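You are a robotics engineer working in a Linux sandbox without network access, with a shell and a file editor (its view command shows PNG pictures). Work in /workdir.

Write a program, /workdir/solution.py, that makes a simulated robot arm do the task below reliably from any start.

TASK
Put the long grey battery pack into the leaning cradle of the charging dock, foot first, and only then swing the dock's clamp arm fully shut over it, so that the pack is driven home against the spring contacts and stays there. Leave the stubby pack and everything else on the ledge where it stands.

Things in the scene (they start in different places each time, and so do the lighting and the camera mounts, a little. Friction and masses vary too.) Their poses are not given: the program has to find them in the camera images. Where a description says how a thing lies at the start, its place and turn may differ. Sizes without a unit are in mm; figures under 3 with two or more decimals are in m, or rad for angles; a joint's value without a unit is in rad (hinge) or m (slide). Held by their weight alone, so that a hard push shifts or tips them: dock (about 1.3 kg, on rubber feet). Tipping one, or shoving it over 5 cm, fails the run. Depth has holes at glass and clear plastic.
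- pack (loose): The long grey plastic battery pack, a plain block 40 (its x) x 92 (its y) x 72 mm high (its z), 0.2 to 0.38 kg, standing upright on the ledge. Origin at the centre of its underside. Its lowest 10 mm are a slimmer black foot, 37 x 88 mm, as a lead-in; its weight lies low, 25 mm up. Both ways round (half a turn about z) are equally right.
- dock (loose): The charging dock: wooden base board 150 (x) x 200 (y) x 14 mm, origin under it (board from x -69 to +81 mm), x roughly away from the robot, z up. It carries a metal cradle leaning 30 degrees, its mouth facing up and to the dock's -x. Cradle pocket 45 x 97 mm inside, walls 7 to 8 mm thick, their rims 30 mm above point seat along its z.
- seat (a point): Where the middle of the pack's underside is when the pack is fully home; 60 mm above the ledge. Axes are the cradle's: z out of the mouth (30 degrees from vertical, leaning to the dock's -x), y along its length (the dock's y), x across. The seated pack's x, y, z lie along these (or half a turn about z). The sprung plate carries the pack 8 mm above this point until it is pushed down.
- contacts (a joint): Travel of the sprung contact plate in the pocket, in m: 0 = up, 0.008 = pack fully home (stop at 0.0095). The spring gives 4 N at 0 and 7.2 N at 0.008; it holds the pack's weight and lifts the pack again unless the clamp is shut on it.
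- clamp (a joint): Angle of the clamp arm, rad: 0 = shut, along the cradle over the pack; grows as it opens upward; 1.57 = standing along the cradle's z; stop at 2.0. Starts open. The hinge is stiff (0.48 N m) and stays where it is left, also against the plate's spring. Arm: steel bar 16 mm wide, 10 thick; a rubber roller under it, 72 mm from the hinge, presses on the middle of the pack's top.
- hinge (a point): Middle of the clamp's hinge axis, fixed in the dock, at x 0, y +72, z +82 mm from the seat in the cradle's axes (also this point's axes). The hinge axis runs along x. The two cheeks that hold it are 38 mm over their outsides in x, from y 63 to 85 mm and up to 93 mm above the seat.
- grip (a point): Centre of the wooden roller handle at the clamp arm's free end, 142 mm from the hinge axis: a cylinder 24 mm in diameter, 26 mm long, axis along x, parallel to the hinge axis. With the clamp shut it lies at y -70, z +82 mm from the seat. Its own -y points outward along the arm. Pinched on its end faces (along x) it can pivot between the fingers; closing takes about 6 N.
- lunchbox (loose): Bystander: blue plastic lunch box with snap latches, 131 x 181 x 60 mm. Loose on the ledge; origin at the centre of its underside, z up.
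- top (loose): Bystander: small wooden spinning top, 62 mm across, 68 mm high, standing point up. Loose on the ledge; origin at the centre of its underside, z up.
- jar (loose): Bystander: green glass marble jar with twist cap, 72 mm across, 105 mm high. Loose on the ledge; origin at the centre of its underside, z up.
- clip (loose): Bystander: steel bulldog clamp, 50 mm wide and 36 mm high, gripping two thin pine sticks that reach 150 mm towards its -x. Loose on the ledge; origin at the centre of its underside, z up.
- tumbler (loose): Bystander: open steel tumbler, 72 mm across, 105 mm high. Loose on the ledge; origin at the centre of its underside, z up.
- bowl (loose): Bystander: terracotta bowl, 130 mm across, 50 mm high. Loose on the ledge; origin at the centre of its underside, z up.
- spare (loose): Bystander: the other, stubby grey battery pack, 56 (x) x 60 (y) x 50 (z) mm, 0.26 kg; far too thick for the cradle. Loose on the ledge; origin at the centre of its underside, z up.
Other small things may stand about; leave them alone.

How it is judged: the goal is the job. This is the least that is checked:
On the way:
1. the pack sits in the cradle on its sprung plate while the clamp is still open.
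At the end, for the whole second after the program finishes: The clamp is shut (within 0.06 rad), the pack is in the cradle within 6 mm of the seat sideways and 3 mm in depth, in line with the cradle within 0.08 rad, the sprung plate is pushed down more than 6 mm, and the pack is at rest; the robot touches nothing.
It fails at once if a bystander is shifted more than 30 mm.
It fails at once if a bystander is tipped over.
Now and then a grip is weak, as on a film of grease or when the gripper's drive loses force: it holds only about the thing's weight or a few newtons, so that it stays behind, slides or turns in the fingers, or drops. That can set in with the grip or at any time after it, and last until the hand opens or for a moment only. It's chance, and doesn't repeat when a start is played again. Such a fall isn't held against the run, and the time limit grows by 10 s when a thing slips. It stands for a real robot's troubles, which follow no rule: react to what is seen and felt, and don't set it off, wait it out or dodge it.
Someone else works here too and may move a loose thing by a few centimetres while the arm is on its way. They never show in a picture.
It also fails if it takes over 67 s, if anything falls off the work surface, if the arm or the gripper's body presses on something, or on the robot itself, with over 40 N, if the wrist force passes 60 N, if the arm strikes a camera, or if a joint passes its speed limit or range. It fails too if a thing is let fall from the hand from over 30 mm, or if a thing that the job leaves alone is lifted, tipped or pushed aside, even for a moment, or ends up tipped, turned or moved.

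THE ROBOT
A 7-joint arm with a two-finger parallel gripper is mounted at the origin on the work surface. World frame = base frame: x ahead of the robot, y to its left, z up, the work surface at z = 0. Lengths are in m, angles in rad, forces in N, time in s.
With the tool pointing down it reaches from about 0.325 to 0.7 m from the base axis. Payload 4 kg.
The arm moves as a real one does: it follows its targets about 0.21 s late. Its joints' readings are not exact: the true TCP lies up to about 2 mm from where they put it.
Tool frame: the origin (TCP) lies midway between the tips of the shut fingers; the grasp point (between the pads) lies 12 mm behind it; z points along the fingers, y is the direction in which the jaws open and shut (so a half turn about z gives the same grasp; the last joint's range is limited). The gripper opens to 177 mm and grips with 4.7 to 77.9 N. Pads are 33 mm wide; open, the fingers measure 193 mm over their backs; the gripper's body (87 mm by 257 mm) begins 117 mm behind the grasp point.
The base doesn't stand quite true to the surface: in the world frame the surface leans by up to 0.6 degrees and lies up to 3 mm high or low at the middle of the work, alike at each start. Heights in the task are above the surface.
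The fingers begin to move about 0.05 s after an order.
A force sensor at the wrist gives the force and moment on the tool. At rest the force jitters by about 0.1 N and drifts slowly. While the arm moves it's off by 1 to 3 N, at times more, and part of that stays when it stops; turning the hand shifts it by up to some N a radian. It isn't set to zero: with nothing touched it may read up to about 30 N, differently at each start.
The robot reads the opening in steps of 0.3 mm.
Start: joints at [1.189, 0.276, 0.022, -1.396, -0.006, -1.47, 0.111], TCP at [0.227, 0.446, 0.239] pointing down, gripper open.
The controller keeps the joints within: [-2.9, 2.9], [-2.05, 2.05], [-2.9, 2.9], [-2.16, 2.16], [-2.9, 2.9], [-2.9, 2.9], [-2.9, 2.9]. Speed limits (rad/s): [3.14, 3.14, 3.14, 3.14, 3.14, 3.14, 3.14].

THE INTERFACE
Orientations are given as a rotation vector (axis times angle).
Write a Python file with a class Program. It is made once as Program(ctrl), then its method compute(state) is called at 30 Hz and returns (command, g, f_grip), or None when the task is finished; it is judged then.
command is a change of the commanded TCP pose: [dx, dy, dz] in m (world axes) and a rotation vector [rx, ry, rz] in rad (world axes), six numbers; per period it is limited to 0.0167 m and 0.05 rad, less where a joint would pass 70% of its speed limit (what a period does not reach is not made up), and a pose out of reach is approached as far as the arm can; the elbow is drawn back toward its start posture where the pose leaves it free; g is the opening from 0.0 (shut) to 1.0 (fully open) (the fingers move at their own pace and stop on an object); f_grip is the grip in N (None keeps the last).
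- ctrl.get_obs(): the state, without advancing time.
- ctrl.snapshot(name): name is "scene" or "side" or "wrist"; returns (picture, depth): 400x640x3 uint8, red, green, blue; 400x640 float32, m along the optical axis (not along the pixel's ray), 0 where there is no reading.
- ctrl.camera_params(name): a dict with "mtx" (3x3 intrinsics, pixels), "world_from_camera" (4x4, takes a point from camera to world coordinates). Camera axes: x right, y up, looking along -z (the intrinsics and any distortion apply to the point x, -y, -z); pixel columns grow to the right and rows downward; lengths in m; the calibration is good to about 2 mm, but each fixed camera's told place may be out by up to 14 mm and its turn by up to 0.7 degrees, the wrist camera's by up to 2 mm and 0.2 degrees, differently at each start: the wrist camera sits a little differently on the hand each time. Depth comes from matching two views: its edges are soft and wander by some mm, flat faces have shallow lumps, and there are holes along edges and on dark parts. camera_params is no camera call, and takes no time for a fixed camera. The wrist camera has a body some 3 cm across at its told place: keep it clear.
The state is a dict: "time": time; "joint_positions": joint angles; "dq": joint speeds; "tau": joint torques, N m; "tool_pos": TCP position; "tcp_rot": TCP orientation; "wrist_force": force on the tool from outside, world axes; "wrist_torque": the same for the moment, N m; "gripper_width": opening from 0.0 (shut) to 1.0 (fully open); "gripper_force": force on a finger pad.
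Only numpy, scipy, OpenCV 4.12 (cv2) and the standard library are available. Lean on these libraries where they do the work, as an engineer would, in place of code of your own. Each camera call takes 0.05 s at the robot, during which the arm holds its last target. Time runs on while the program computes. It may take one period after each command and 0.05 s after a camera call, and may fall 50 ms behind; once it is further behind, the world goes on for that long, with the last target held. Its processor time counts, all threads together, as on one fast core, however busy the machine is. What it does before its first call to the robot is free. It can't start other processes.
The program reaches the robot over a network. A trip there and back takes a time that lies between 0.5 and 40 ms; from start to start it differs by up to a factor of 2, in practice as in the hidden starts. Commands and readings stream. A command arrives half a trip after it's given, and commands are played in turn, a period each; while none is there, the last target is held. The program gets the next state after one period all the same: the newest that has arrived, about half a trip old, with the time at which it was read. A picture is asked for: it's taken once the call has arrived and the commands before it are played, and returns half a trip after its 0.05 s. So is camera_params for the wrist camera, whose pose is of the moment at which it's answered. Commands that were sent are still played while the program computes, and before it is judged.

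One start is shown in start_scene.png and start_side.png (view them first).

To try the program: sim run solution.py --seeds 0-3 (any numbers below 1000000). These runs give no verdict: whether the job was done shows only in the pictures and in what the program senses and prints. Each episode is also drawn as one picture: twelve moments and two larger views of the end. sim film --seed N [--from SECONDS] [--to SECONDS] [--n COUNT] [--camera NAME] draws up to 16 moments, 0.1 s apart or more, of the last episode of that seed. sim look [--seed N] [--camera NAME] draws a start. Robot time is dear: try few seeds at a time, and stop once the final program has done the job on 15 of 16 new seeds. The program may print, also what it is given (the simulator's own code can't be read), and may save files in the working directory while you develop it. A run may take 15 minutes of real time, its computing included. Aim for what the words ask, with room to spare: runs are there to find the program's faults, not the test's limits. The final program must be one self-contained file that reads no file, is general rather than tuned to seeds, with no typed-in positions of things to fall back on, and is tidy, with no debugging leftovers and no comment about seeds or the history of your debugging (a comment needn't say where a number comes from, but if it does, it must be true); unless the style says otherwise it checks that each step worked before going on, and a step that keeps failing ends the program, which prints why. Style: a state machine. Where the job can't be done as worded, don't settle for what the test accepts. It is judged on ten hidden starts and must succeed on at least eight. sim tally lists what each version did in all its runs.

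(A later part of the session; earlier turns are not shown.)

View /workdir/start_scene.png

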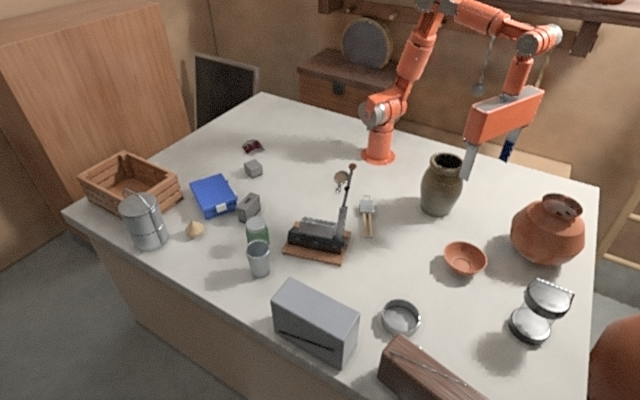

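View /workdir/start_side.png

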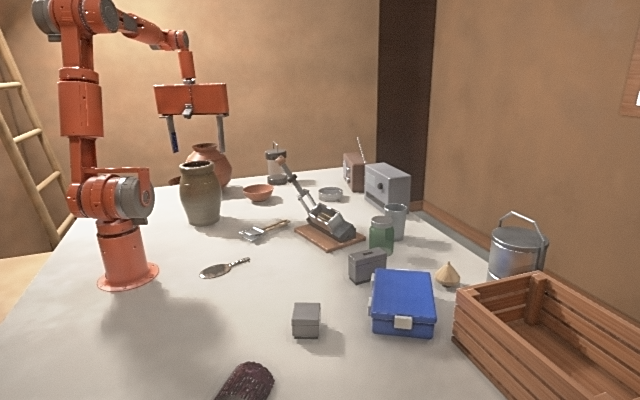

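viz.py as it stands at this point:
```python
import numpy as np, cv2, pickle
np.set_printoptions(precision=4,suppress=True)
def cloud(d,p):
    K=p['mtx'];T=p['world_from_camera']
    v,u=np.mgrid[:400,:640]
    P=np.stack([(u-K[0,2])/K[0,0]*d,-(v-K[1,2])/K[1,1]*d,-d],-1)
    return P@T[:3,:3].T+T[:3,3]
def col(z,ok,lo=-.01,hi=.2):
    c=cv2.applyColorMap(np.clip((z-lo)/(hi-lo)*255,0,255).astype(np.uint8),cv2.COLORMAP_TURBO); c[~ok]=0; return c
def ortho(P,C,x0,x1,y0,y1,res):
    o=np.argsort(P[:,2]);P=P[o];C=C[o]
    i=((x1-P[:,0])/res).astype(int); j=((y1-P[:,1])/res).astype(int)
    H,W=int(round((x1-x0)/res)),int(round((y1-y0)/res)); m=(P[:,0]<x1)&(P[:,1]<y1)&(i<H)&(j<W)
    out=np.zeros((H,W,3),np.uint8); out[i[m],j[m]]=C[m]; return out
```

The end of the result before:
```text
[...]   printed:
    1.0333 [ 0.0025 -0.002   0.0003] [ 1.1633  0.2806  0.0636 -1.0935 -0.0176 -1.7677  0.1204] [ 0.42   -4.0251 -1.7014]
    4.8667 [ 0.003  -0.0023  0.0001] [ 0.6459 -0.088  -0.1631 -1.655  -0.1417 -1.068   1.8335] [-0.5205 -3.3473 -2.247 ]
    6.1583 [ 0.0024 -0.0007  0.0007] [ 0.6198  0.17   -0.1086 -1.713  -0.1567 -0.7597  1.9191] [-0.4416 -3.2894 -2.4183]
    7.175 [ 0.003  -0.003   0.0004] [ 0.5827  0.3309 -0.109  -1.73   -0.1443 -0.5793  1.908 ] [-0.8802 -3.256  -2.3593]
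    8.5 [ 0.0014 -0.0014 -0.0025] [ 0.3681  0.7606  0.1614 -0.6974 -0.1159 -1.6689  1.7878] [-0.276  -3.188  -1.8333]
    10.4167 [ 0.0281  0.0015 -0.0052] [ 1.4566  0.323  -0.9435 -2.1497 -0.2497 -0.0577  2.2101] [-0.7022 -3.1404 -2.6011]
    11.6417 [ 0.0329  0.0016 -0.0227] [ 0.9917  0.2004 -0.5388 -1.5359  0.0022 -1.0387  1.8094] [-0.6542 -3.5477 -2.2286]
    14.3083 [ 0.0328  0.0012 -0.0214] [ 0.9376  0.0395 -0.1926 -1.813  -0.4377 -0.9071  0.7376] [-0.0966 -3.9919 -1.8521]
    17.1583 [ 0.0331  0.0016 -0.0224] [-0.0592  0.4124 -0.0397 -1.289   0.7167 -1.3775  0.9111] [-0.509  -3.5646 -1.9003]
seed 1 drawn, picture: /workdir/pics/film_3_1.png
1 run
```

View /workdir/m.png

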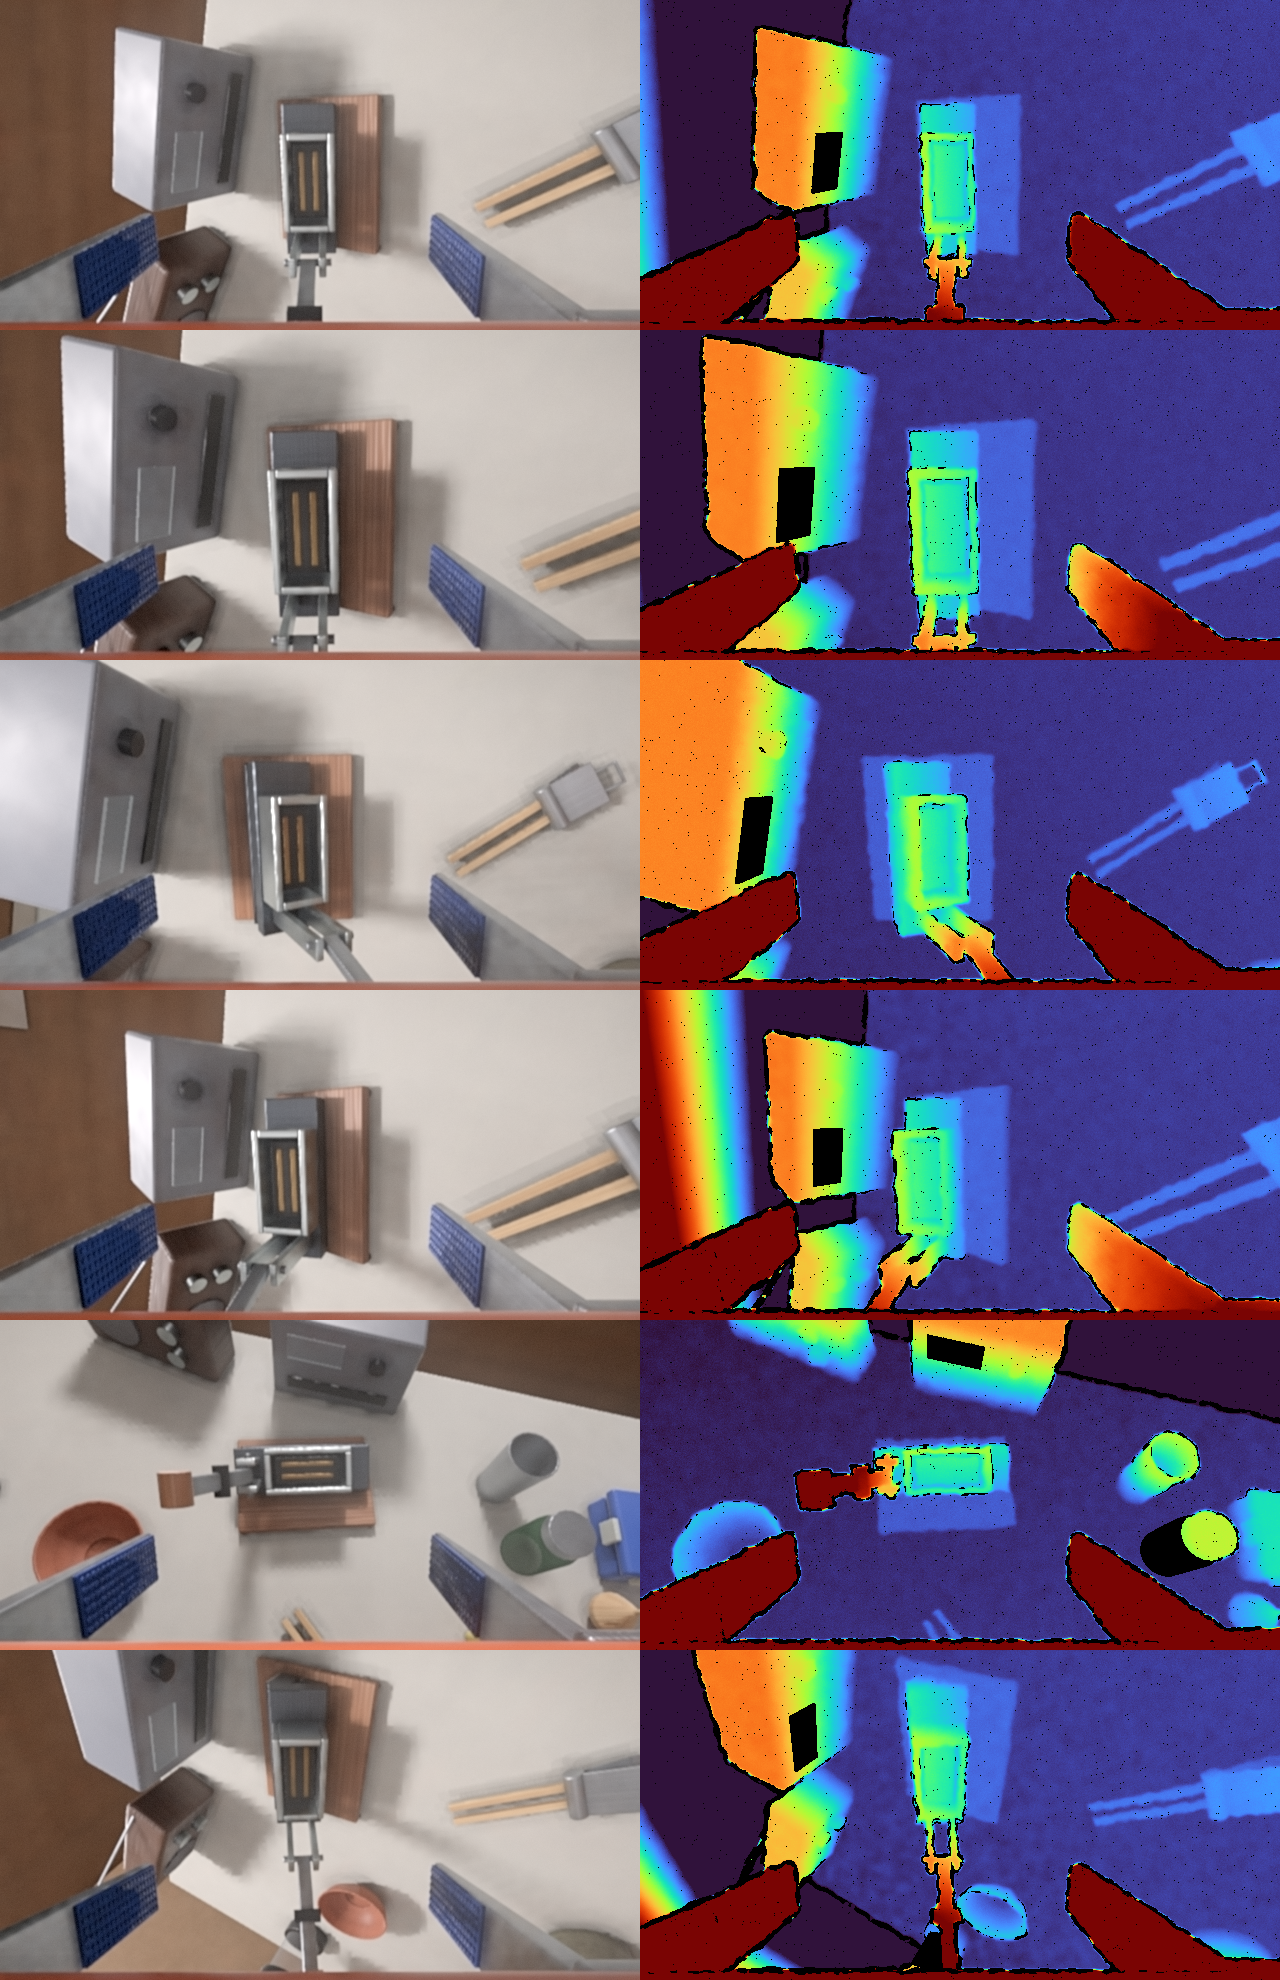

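```bash
cd /workdir; cat > kin.py <<'E'
from viz import *
from scipy.spatial.transform import Rotation as R
from scipy.optimize import least_squares
import itertools
Q=pickle.load(open('d/dock.pkl','rb'))['q'][::5]
q=np.array([s['joint_positions'] for s in Q]);p=np.array([s['tool_pos'] for s in Q]);r=R.from_rotvec([s['tcp_rot'] for s in Q])
best=[]
for sg in itertools.product([1,-1],repeat=7):
    M=R.identity(len(q));Ms=[]
    for i in range(7):
        M=M*R.from_euler('zy'[i%2],sg[i]*q[:,i]);Ms.append(M)
    E=M.inv()*r; best.append(((E*E[0].inv()).magnitude().max(),sg,E[0].as_rotvec(),Ms))
best.sort(key=lambda b:b[0]);print([b[:3] for b in best[:2]])
Ms=best[0][3]
A=np.concatenate([np.tile(np.eye(3),(len(q),1,1))]+[m.as_matrix() for m in Ms],2).reshape(-1,24)
c=np.linalg.lstsq(A,p.ravel(),rcond=1e-6)[0];print(c.reshape(-1,3),abs(A@c-p.ravel()).max())
E
python3 kin.py
cat > probe3.py <<'E'
import pickle,numpy as np
class Program:
    def __init__(s,c): s.c=c
    def compute(s,st):
        L={n:(*s.c.snapshot(n),s.c.camera_params(n),st) for n in('scene','side')}
        k=int(abs(st['wrist_force'][0])*1e5); print(k)
        pickle.dump(L,open(f'd/s_{k}.pkl','wb'))
E
sim run probe3.py --seeds 0-23 | grep -v -e peaks -e printed -e drawn | paste - - | tee seeds.txt; awk '/^seed/{gsub(":","",$2); system("mv d/s_"$NF".pkl d/s"$2".pkl")}' seeds.txt
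```

```text
[(np.float64(1.899657794413705e-15), (1, 1, 1, -1, 1, -1, 1), array([-0.    ,  0.    ,  3.1416])), (np.float64(1.464663078609601), (1, 1, 1, -1, -1, -1, 1), array([-0.0014, -0.0125,  3.1407]))]
[[ 0.      0.      0.1169]
 [ 0.      0.0328  0.1169]
 [-0.      0.0328  0.2243]
 [ 0.     -0.0329  0.2243]
 [-0.     -0.0329  0.1876]
 [ 0.     -0.0263  0.1876]
 [-0.     -0.0263  0.1944]
 [-0.      0.      0.1944]] 1.1102230246251565e-15
seed 0: ran (1.4 s)	    223376
seed 1: ran (1.41 s)	    62910
seed 2: ran (1.41 s)	    16722
seed 3: ran (1.41 s)	    202031
seed 4: ran (1.41 s)	    504552
seed 5: ran (1.41 s)	    96692
seed 6: ran (1.4 s)	    221858
seed 7: ran (1.41 s)	    119711
seed 8: ran (1.41 s)	    9364
seed 9: ran (1.4 s)	    221981
seed 10: ran (1.4 s)	    144611
seed 11: ran (1.4 s)	    334054
seed 12: ran (1.4 s)	    177532
seed 13: ran (1.4 s)	    109583
seed 14: ran (1.41 s)	    276160
seed 15: ran (1.41 s)	    96256
seed 16: ran (1.41 s)	    245898
seed 17: ran (1.41 s)	    558596
seed 18: ran (1.41 s)	    238152
seed 19: ran (1.4 s)	    182042
seed 20: ran (1.4 s)	    475816
seed 21: ran (1.41 s)	    276728
seed 22: ran (1.41 s)	    183419
seed 23: ran (1.4 s)	    579882
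24 run
```

```bash
cd /workdir; cat > dm.py <<'E'
from viz import *
from scipy.spatial.transform import Rotation as R
L=pickle.load(open('d/dock.pkl','rb'))
D=R.from_euler('z',14.8,degrees=True); o=np.array([.677,.246,.06])
C=D*R.from_euler('y',-30,degrees=True)
def sect(P,K,a,b,lo,hi,sc=5):
    W,H=int((hi[0]-lo[0])*sc),int((hi[1]-lo[1])*sc)
    im=np.full((H,W,3),255,np.uint8)
    for x in range(lo[0],hi[0],10):
        cv2.line(im,(int((x-lo[0])*sc),0),(int((x-lo[0])*sc),H),(220,220,220));cv2.putText(im,str(x),(int((x-lo[0])*sc),H-3),0,.35,(0,0,0))
    for y in range(lo[1],hi[1],10):
        cv2.line(im,(0,int((hi[1]-y)*sc)),(W,int((hi[1]-y)*sc)),(220,220,220));cv2.putText(im,str(y),(0,int((hi[1]-y)*sc)),0,.35,(0,0,0))
    j=((P[:,a]-lo[0])*sc).astype(int);i=((hi[1]-P[:,b])*sc).astype(int);m=(i>=0)&(j>=0)&(i<H)&(j<W)
    im[i[m],j[m]]=K[m];return im
if __name__=='__main__':
  Ps=[];Ks=[]
  for k,c in zip('bcdefg',[(255,0,0),(0,0,0),(0,0,255),(0,150,0),(200,0,200),(0,150,200)]):
    im,d,p,st=L[k];P=C.inv().apply(cloud(d,p)[d>0]-o)*1e3;Ps.append(P);Ks.append(np.tile(c,(len(P),1)))
  P=np.vstack(Ps);K=np.vstack(Ks)
  m=abs(P[:,1])<35;a=sect(P[m],K[m],0,2,(-110,-110),(70,50))
  m=abs(P[:,1]+75)<12;b=sect(P[m],K[m],0,2,(-110,-110),(70,50))
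  m=abs(P[:,0]+6)<19;c=sect(P[m],K[m],1,2,(-150,-80),(210,240))
  cv2.imwrite('m.png',np.hstack([a,b]));cv2.imwrite('m2.png',c)
  cv2.imwrite('m3.png',np.hstack([cv2.resize(L[k][0][80:330,220:410,::-1],None,fx=4,fy=4,interpolation=cv2.INTER_CUBIC) for k in 'cd']))
E
python3 dm.py
```

View /workdir/m.png

View /workdir/m2.png

View /workdir/m3.png

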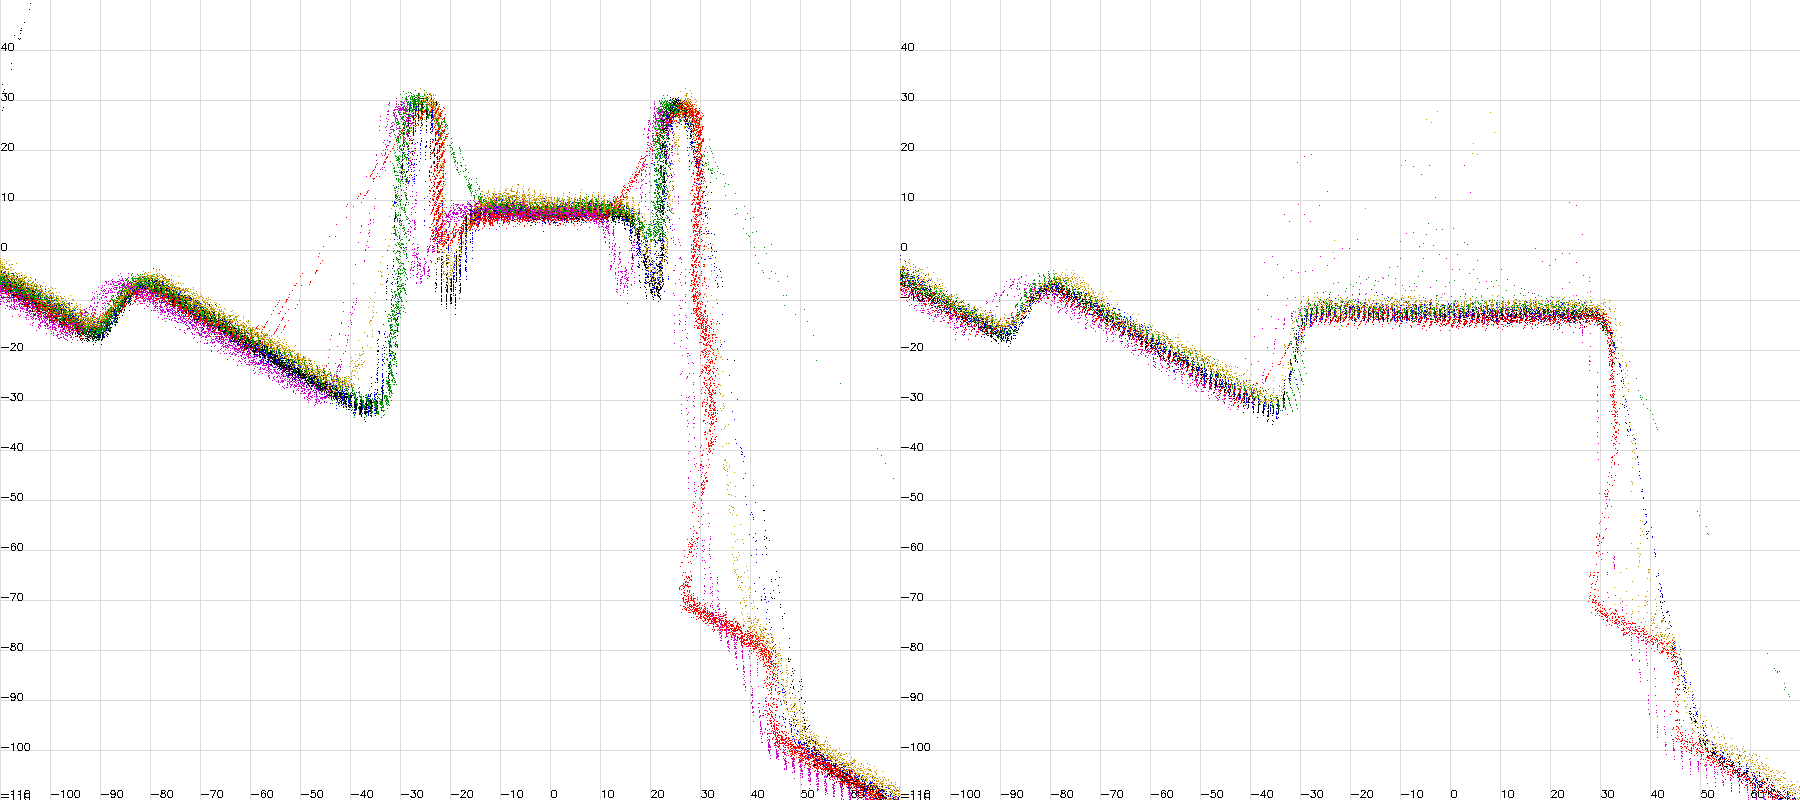

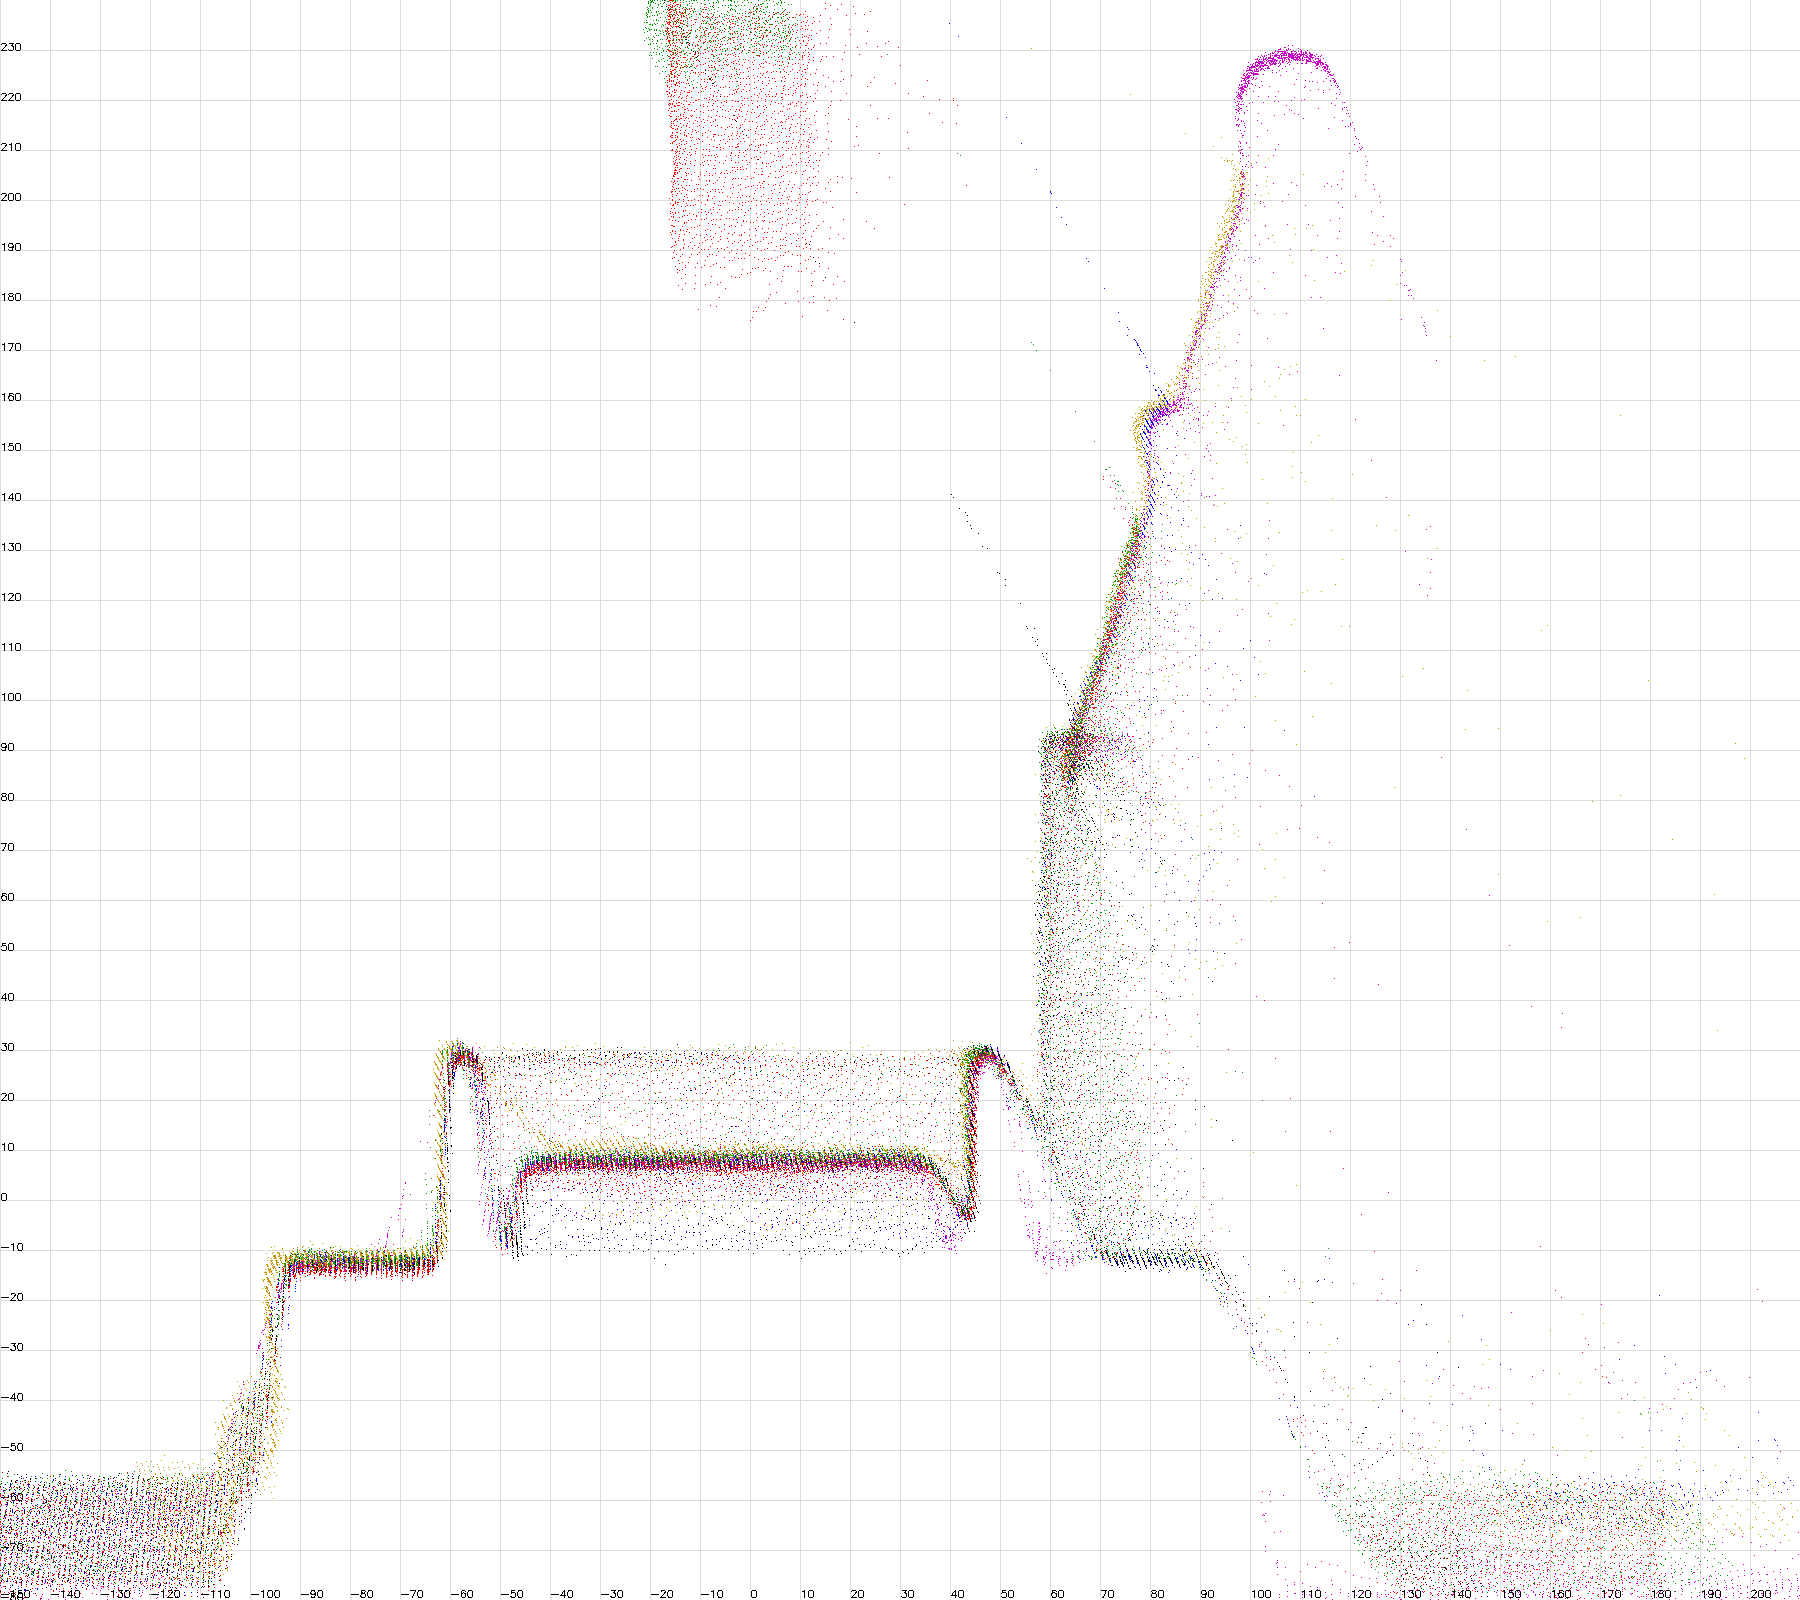

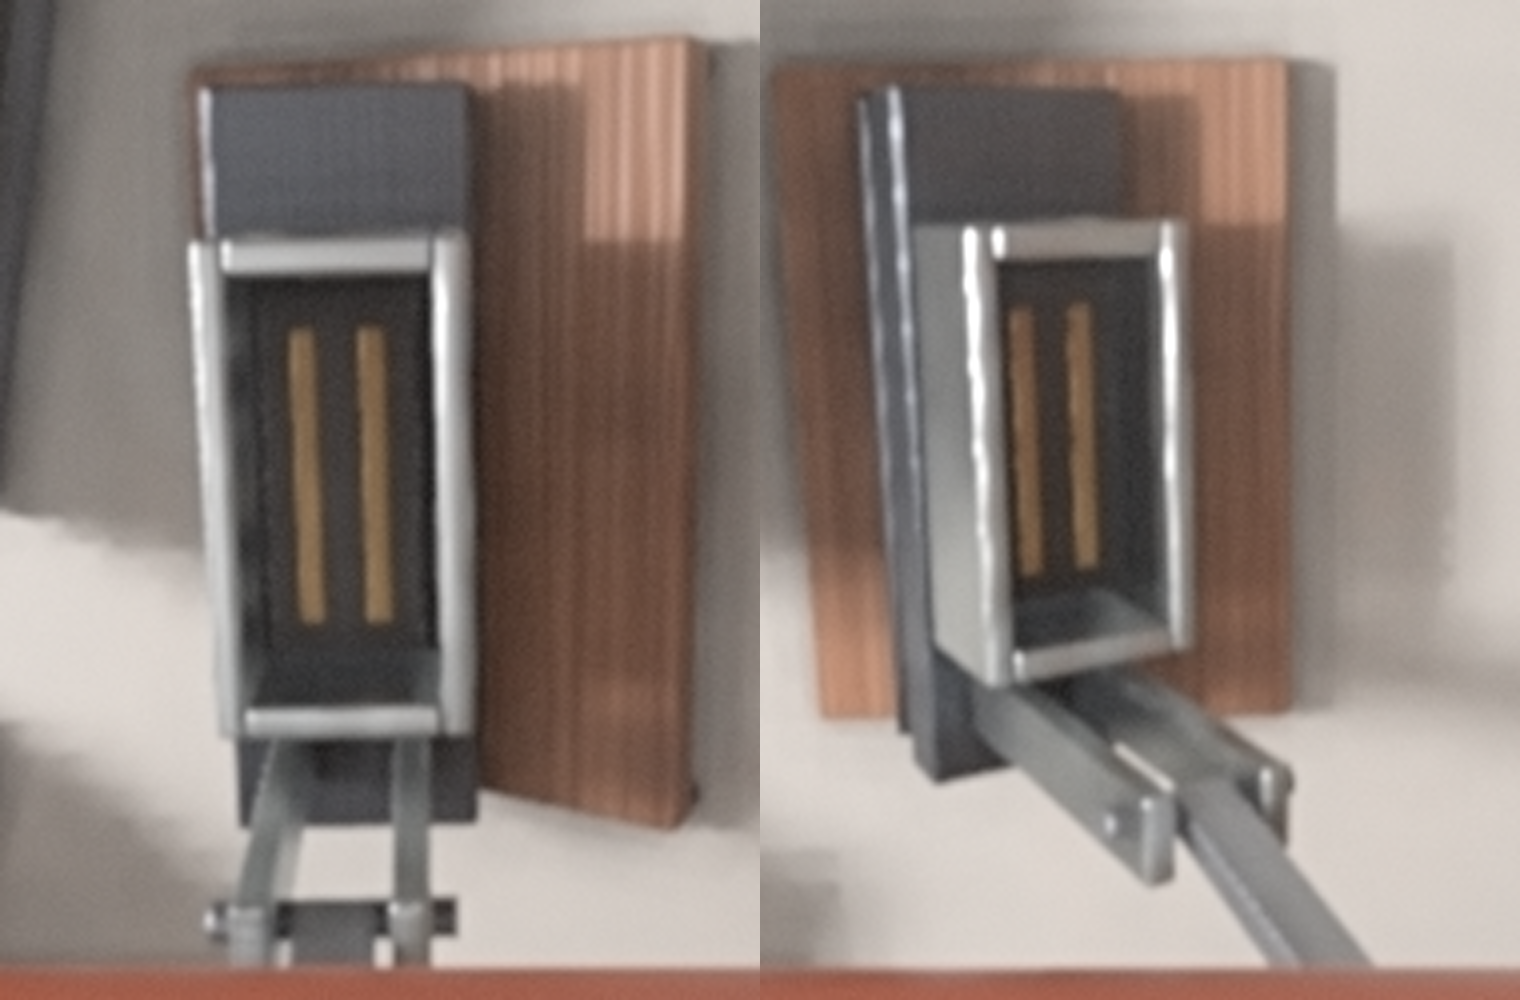

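```bash
cd /workdir; cat > coarse.py <<'E'
from viz import *
from scipy.spatial.transform import Rotation as R
import time
def plane(P):
    P=P[(abs(P[:,2])<.035)&(P[:,0]>.1)&(P[:,0]<.85)&(abs(P[:,1])<.7)][::7]
    A=np.c_[P[:,:2],np.ones(len(P))];m=abs(P[:,2]-np.median(P[:,2]))<.012
    for it in range(6):
        c=np.linalg.lstsq(A[m],P[m,2],rcond=None)[0];r=P[:,2]-A@c;m=abs(r)<2.5*r[m].std()
    return c
def hmap(P,lo,shape,res=.006):
    ij=np.floor((P[:,:2]-lo)/res).astype(int);m=((ij>=0)&(ij<shape)).all(1)
    H=np.full(shape,-1.,np.float32);np.maximum.at(H,tuple(ij[m].T),P[m,2].astype(np.float32));return H
def vol(lo,hi):
    return np.stack(np.meshgrid(*[np.linspace(a,b,int((b-a)/3)+2) for a,b in zip(lo,hi)]),-1).reshape(-1,3)*1e-3
lean=R.from_euler('y',-30,degrees=True)
dock=np.vstack([lean.apply(np.vstack([vol((-31,-90,-40),(31,98,-12)),vol((-30,-56,-12),(30,56,25)),vol((-19,63,-12),(19,85,93))]))+[0,0,.06],vol((-69,-95,14),(81,105,14)),vol((-90,-115,0),(100,125,0))])
pack=np.vstack([vol((-20,-46,72),(20,46,72)),vol((-44,-70,0),(44,70,0))])
LO=np.array([.1,-.7])
def match(H,M,yaws,n):
    edges=[-.02,.008,.025,.045,.06,.085,.115,.3]
    best=None
    for y in yaws:
        T=hmap(R.from_euler('z',y).apply(M),-np.ones(2)*n*.003,(n,n));S=0
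        for a,b in zip(edges,edges[1:]):
            k=np.where((T>a-.006)&(T<b+.006),np.where(T>.005,1,0),-1)*(T>-.5)
            S=S+cv2.filter2D(((H>a)&(H<=b)).astype(np.float32),-1,k.astype(np.float32),borderType=cv2.BORDER_CONSTANT)
        if best is None: best=S;arg=np.full(S.shape,y)
        arg[S>best]=y;best=np.maximum(S,best)
    out=[]
    for k in range(2):
        i=np.unravel_index(best.argmax(),best.shape);out.append(np.r_[LO+(np.array(i)+.5)*.006,np.degrees(arg[i]),best[i]]);cv2.circle(best,(int(i[1]),int(i[0])),n//2,-1e3,-1)
    return out
ims=[]
for s in range(24):
    L=pickle.load(open(f'd/s{s}.pkl','rb'));Ps=[]
    for k in L:
        im,d,p,st=L[k];P=cloud(d,p)[d>0];c=plane(P);P[:,2]-=P[:,:2]@c[:2]+c[2];Ps.append(P[P[:,2]<.3])
    H=hmap(np.vstack(Ps),LO,(140,230))
    a=match(H,dock,np.radians(np.arange(-60,61,6)),55);b=match(H,pack,np.radians(np.arange(-90,90,15)),29)
    C=R.from_euler('z',a[0][2],degrees=True)*lean
    dd=[np.linalg.norm(np.r_[a[0][:2],.06-.2338]+C.apply([0,y,z+.3888])) for y,z in((0,.045),(-.07,.07),(.1,.21))]
    print(s,a[0],a[1][3].round(),b[0],b[1][3].round(),np.hypot(*a[0][:2]).round(3),np.hypot(*b[0][:2]).round(3),np.array(dd))
    im=col(H,H>-.5)
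    for o in (a[0],b[0]): cv2.circle(im,tuple(int(v) for v in ((o[:2]-LO)/.006)[::-1]),2,(255,255,255),-1)
    ims.append(im[::-1,::-1])
cv2.imwrite('m.png',cv2.resize(np.vstack([np.hstack(ims[i:i+4]) for i in range(0,24,4)]),None,fx=2,fy=2,interpolation=0))
E
python3 coarse.py
```

View /workdir/m.png

```text
0 [  0.613  -0.001 -12.    355.   ] -56.0 [  0.385  -0.367 -15.     24.   ] 0.0 0.613 0.532 [0.451  0.4363 0.5103]
1 [  0.685   0.233  12.    332.   ] -85.0 [ 0.463 -0.325 45.     4.   ] 0.0 0.724 0.566 [0.5474 0.538  0.5735]
2 [  0.517   0.011 -12.    240.   ] -73.0 [  0.499  -0.379 -15.     17.   ] -3.0 0.517 0.627 [0.3699 0.3569 0.4562]
3 [  0.565   0.161  12.    386.   ] -107.0 [ 0.565 -0.247 60.    55.   ] -2.0 0.587 0.617 [0.4227 0.422  0.4698]
4 [  0.601   0.179 -12.    430.   ] -81.0 [  0.403  -0.247 -45.     36.   ] 0.0 0.627 0.473 [0.4921 0.454  0.5848]
5 [  0.571   0.047  -6.    372.   ] -32.0 [  0.541  -0.187 -15.     17.   ] -1.0 0.573 0.572 [0.4145 0.4032 0.4806]
6 [  0.493   0.149  -6.    400.   ] -90.0 [  0.481  -0.103 -30.     25.   ] -3.0 0.515 0.492 [0.3836 0.3563 0.4893]
7 [  0.613   0.191  -6.    373.   ] -48.0 [ 0.499 -0.289 45.    29.   ] 0.0 0.642 0.577 [0.4942 0.4622 0.5731]
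8 [  0.601   0.203   6.    422.   ] -74.0 [  0.523  -0.241 -30.     12.   ] -0.0 0.634 0.576 [0.4709 0.4544 0.5274]
9 [  0.547   0.125   6.    430.   ] -54.0 [  0.601  -0.085 -45.     25.   ] -2.0 0.561 0.607 [0.4012 0.3967 0.4617]
10 [  0.607   0.131 -12.    391.   ] -69.0 [ 0.439 -0.337 45.    29.   ] -3.0 0.621 0.553 [0.4771 0.4445 0.5619]
11 [  0.493   0.155   0.    344.   ] -25.0 [ 0.505 -0.217 60.    23.   ] -1.0 0.517 0.55 [0.3755 0.3559 0.4705]
12 [  0.661   0.131  12.    228.   ] -30.0 [ 0.415 -0.073 75.    33.   ] -0.0 0.674 0.421 [0.4996 0.5037 0.517 ]
13 [  0.637   0.281  -6.    454.   ] -74.0 [ 0.493 -0.271 75.    47.   ] 0.0 0.696 0.563 [0.5572 0.5163 0.6409]
14 [  0.565   0.083  -6.    410.   ] -75.0 [  0.529  -0.421 -75.     26.   ] 0.0 0.571 0.676 [0.417  0.3999 0.4916]
15 [  0.595   0.293 -18.    383.   ] -46.0 [ 0.457 -0.307 75.    24.   ] 0.0 0.663 0.551 [0.567  0.5143 0.6828]
16 [  0.649   0.095  -6.    378.   ] -75.0 [  0.439  -0.283 -30.      1.   ] -2.0 0.656 0.522 [0.4923 0.4727 0.5483]
17 [  0.649   0.131  -6.    337.   ] -62.0 [ 0.103  0.665  0.    -1.   ] -1.0 0.662 0.673 [0.5021 0.4778 0.5641]
18 [  0.523   0.101 -18.    411.   ] -92.0 [ 0.499 -0.115 75.    26.   ] -3.0 0.533 0.512 [0.4115 0.3758 0.524 ]
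19 [  0.589   0.107 -12.    362.   ] -68.0 [ 0.535 -0.181 15.    23.   ] -3.0 0.599 0.565 [0.4538 0.4242 0.5391]
20 [  0.625   0.023   0.    354.   ] -85.0 [ 0.391 -0.223 75.    17.   ] -2.0 0.625 0.45 [0.4559 0.4568 0.4899]
21 [  0.703   0.083 -18.    280.   ] -85.0 [  0.553  -0.133 -60.      5.   ] -2.0 0.708 0.569 [0.5568 0.5217 0.6276]
22 [  0.589   0.161   6.    262.   ] -45.0 [ 0.343 -0.235 45.    44.   ] 0.0 0.611 0.416 [0.4464 0.436  0.5002]
23 [  0.661  -0.019   0.    357.   ] -13.0 [ 0.499 -0.127 45.    28.   ] -3.0 0.661 0.515 [0.4882 0.4941 0.5061]
```

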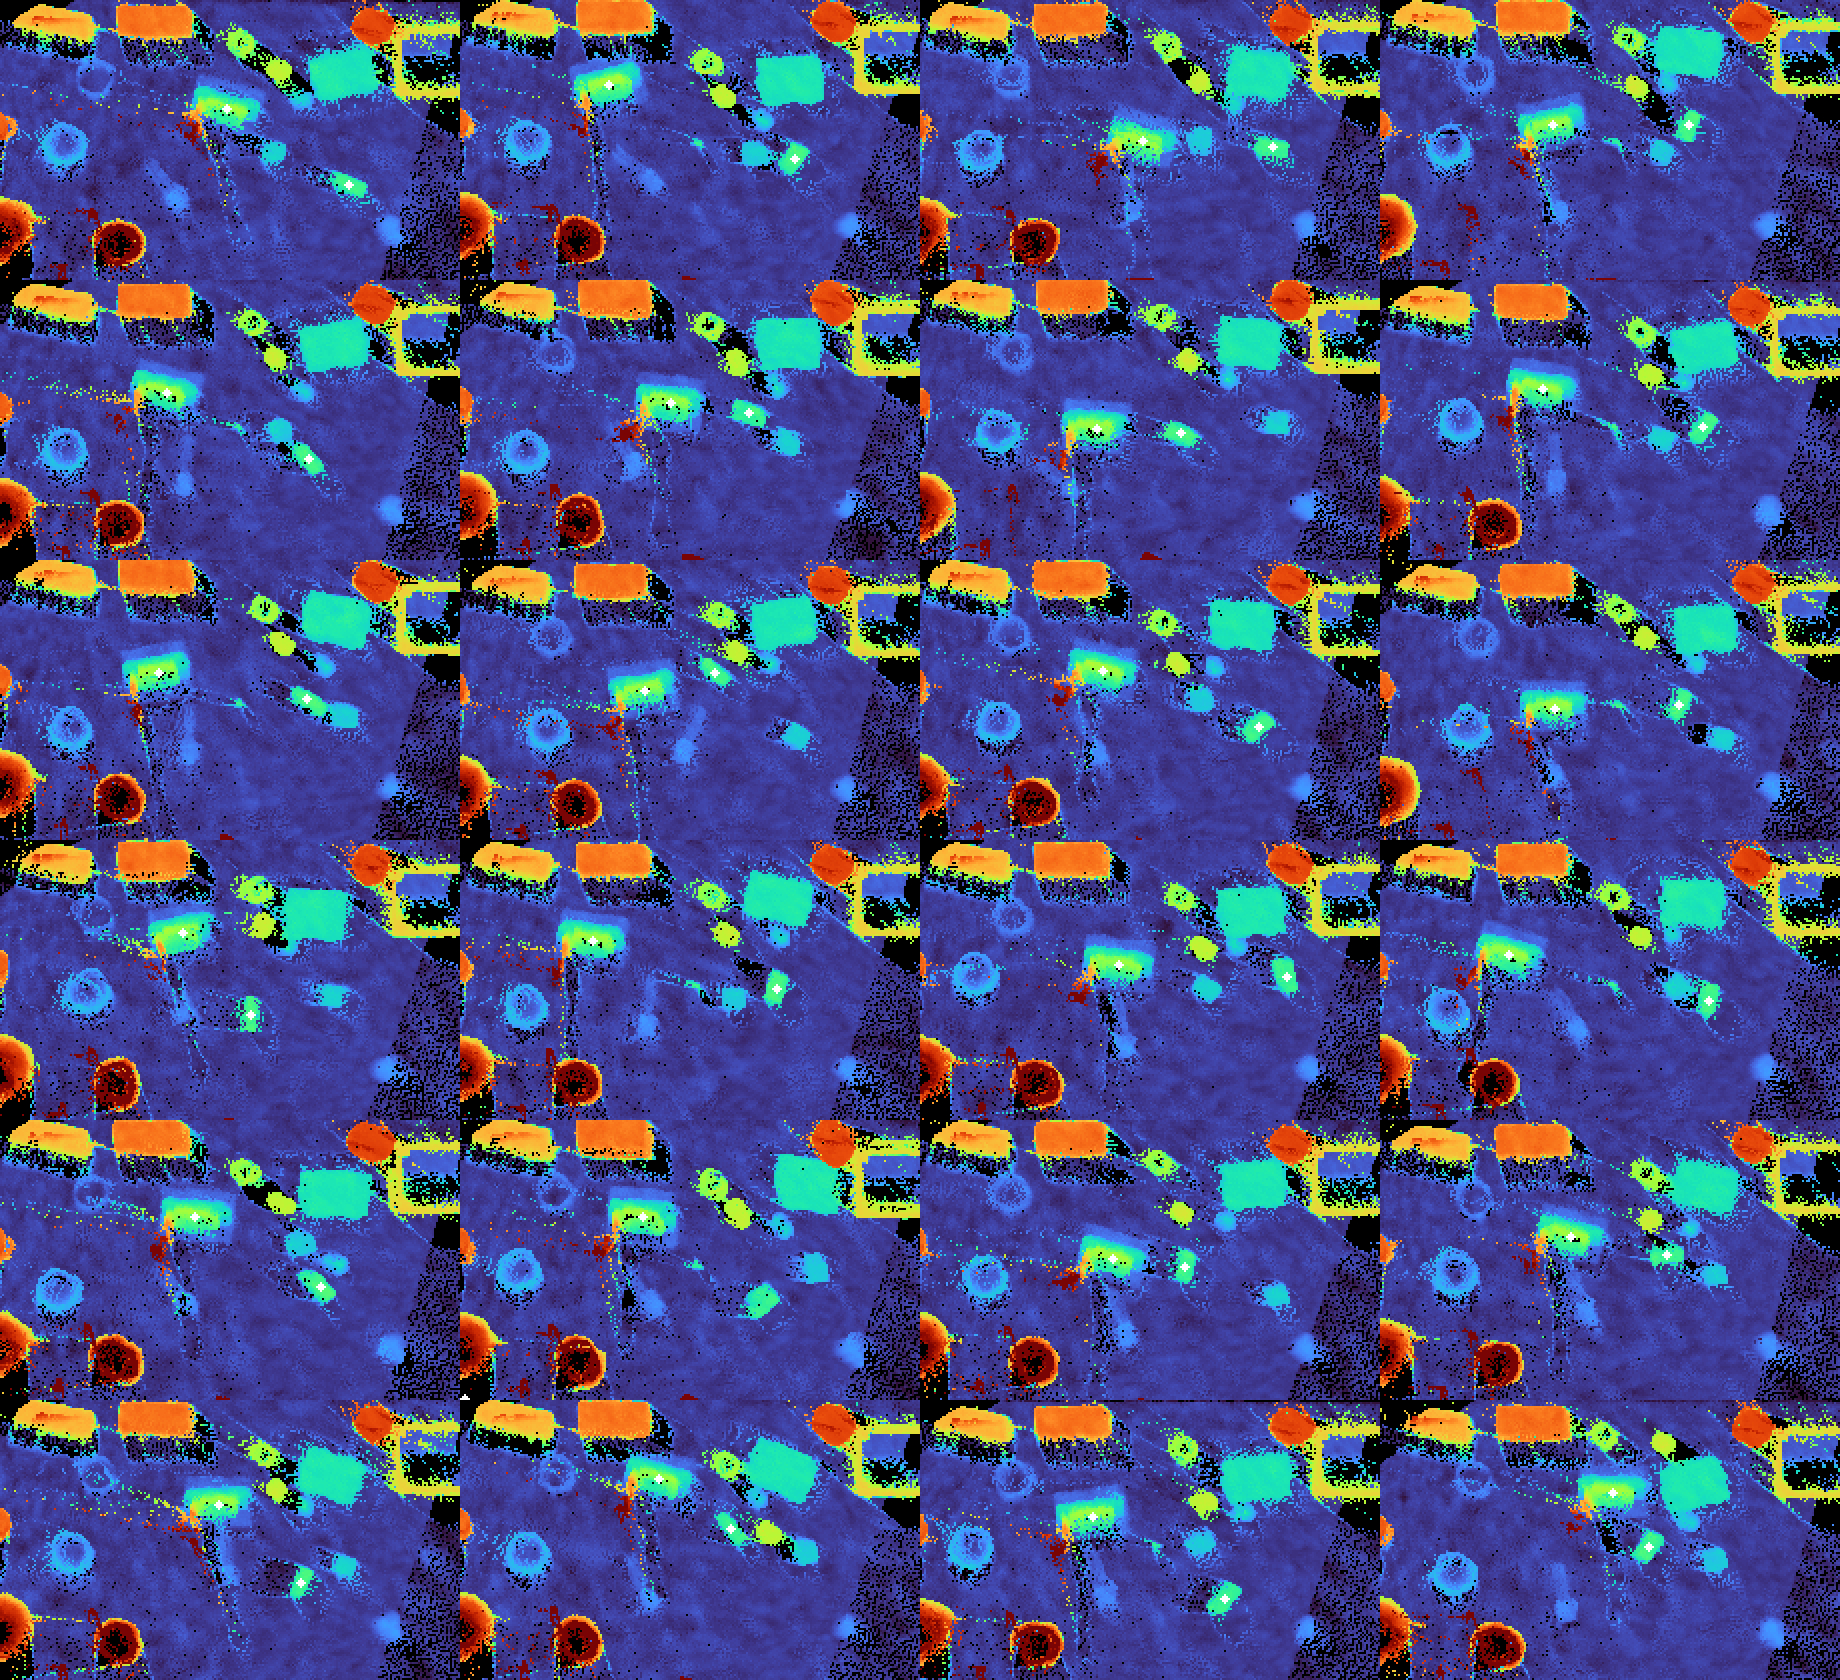

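```bash
cd /workdir; cat > t1.py <<'E'
from dm import *
Q=L['q']
for s in Q[:34:2]+Q[168:204:2]: print(round(s['time'],3),s['tool_pos'],abs(s['dq']).max().round(3),s['wrist_force'])
im,d,p,st=L['b'];P=R.from_rotvec(st['tcp_rot']).inv().apply(cloud(d,p)[d>0]-st['tool_pos'])*1e3;K=im[d>0][:,::-1]
m=P[:,2]<20
cv2.imwrite('m.png',np.hstack([sect(P[m],K[m],0,2,(-60,-200),(80,20),4),sect(P[m],K[m],1,2,(-130,-200),(130,20),4)]))
E
python3 t1.py
```

View /workdir/m.png

```text
0.0 [0.224  0.4475 0.2382] 0.004 [ 0.6291 -4.0871 -1.844 ]
0.067 [0.2239 0.4475 0.2383] 0.004 [ 0.4413 -4.0581 -1.9516]
0.133 [0.224  0.4477 0.2392] 0.101 [ 0.0233 -3.6538 -3.0555]
0.2 [0.2241 0.4472 0.2442] 0.338 [ 0.3366 -3.8896 -3.4043]
0.267 [0.2247 0.4466 0.2553] 0.577 [ 1.1765 -4.1496 -3.7976]
0.333 [0.225  0.4468 0.272 ] 0.745 [-0.1363 -4.9985 -2.0534]
0.4 [0.2251 0.4476 0.2919] 0.834 [ 0.8459 -4.2529 -1.0663]
0.467 [0.2255 0.4485 0.3125] 0.773 [ 0.5241 -3.1385 -0.1779]
0.533 [0.2258 0.4486 0.329 ] 0.546 [-0.7214 -2.6171  0.7295]
0.6 [0.2255 0.4478 0.339 ] 0.331 [ 0.572  -3.7841 -0.6553]
0.667 [0.2251 0.4466 0.3446] 0.221 [ 0.0236 -3.7786 -1.5455]
0.733 [0.2253 0.4459 0.3471] 0.099 [ 0.4019 -3.7558 -2.1514]
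0.8 [0.2255 0.4457 0.348 ] 0.053 [ 0.5114 -4.0327 -1.7293]
0.867 [0.2258 0.4456 0.3484] 0.027 [ 0.5621 -3.9309 -1.8529]
0.933 [0.2261 0.4455 0.3485] 0.016 [ 0.3071 -3.6203 -1.9053]
1.0 [0.2263 0.4455 0.3485] 0.011 [ 0.5121 -3.9406 -1.4962]
1.067 [0.2265 0.4455 0.3485] 0.007 [ 0.4871 -3.9276 -1.8538]
5.658 [0.5712 0.2179 0.2466] 0.292 [ 0.3857 -1.927  -3.4353]
5.725 [0.5756 0.22   0.2403] 0.173 [-0.6003 -2.6966 -3.4359]
5.792 [0.5785 0.2209 0.2372] 0.098 [-0.5419 -3.0821 -3.0523]
5.858 [0.5803 0.2212 0.2357] 0.055 [-0.4868 -3.3317 -2.4988]
5.925 [0.5813 0.2212 0.2349] 0.03 [-1.0053 -3.0493 -2.726 ]
5.992 [0.5819 0.2209 0.2344] 0.015 [-1.4101 -3.4503 -2.3224]
6.058 [0.5823 0.2206 0.2341] 0.011 [-0.7792 -3.4516 -2.1715]
6.125 [0.5826 0.22   0.234 ] 0.01 [-0.6345 -3.1594 -2.3357]
6.242 [0.583  0.2193 0.2338] 0.004 [-0.8723 -3.2454 -2.1151]
6.308 [0.5833 0.2191 0.2336] 0.042 [-1.1165 -3.5245 -1.7231]
6.375 [0.5853 0.2196 0.2315] 0.193 [-2.1836 -2.9609 -0.884 ]
6.442 [0.59   0.2206 0.2243] 0.373 [-0.9646 -3.1155 -0.8378]
6.508 [0.5974 0.222  0.2119] 0.504 [-0.8414 -3.9334 -1.4339]
6.575 [0.606  0.2237 0.1962] 0.526 [-1.8882 -2.6304 -1.3095]
6.642 [0.6138 0.2248 0.1808] 0.418 [-0.7034 -3.4951 -3.3569]
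6.708 [0.6197 0.2244 0.1695] 0.277 [-1.5589 -4.6862 -2.1171]
6.775 [0.6234 0.2241 0.163 ] 0.165 [-0.7448 -4.2886 -3.3353]
6.842 [0.6252 0.2262 0.1597] 0.1 [-0.8272 -2.6669 -3.392 ]
```

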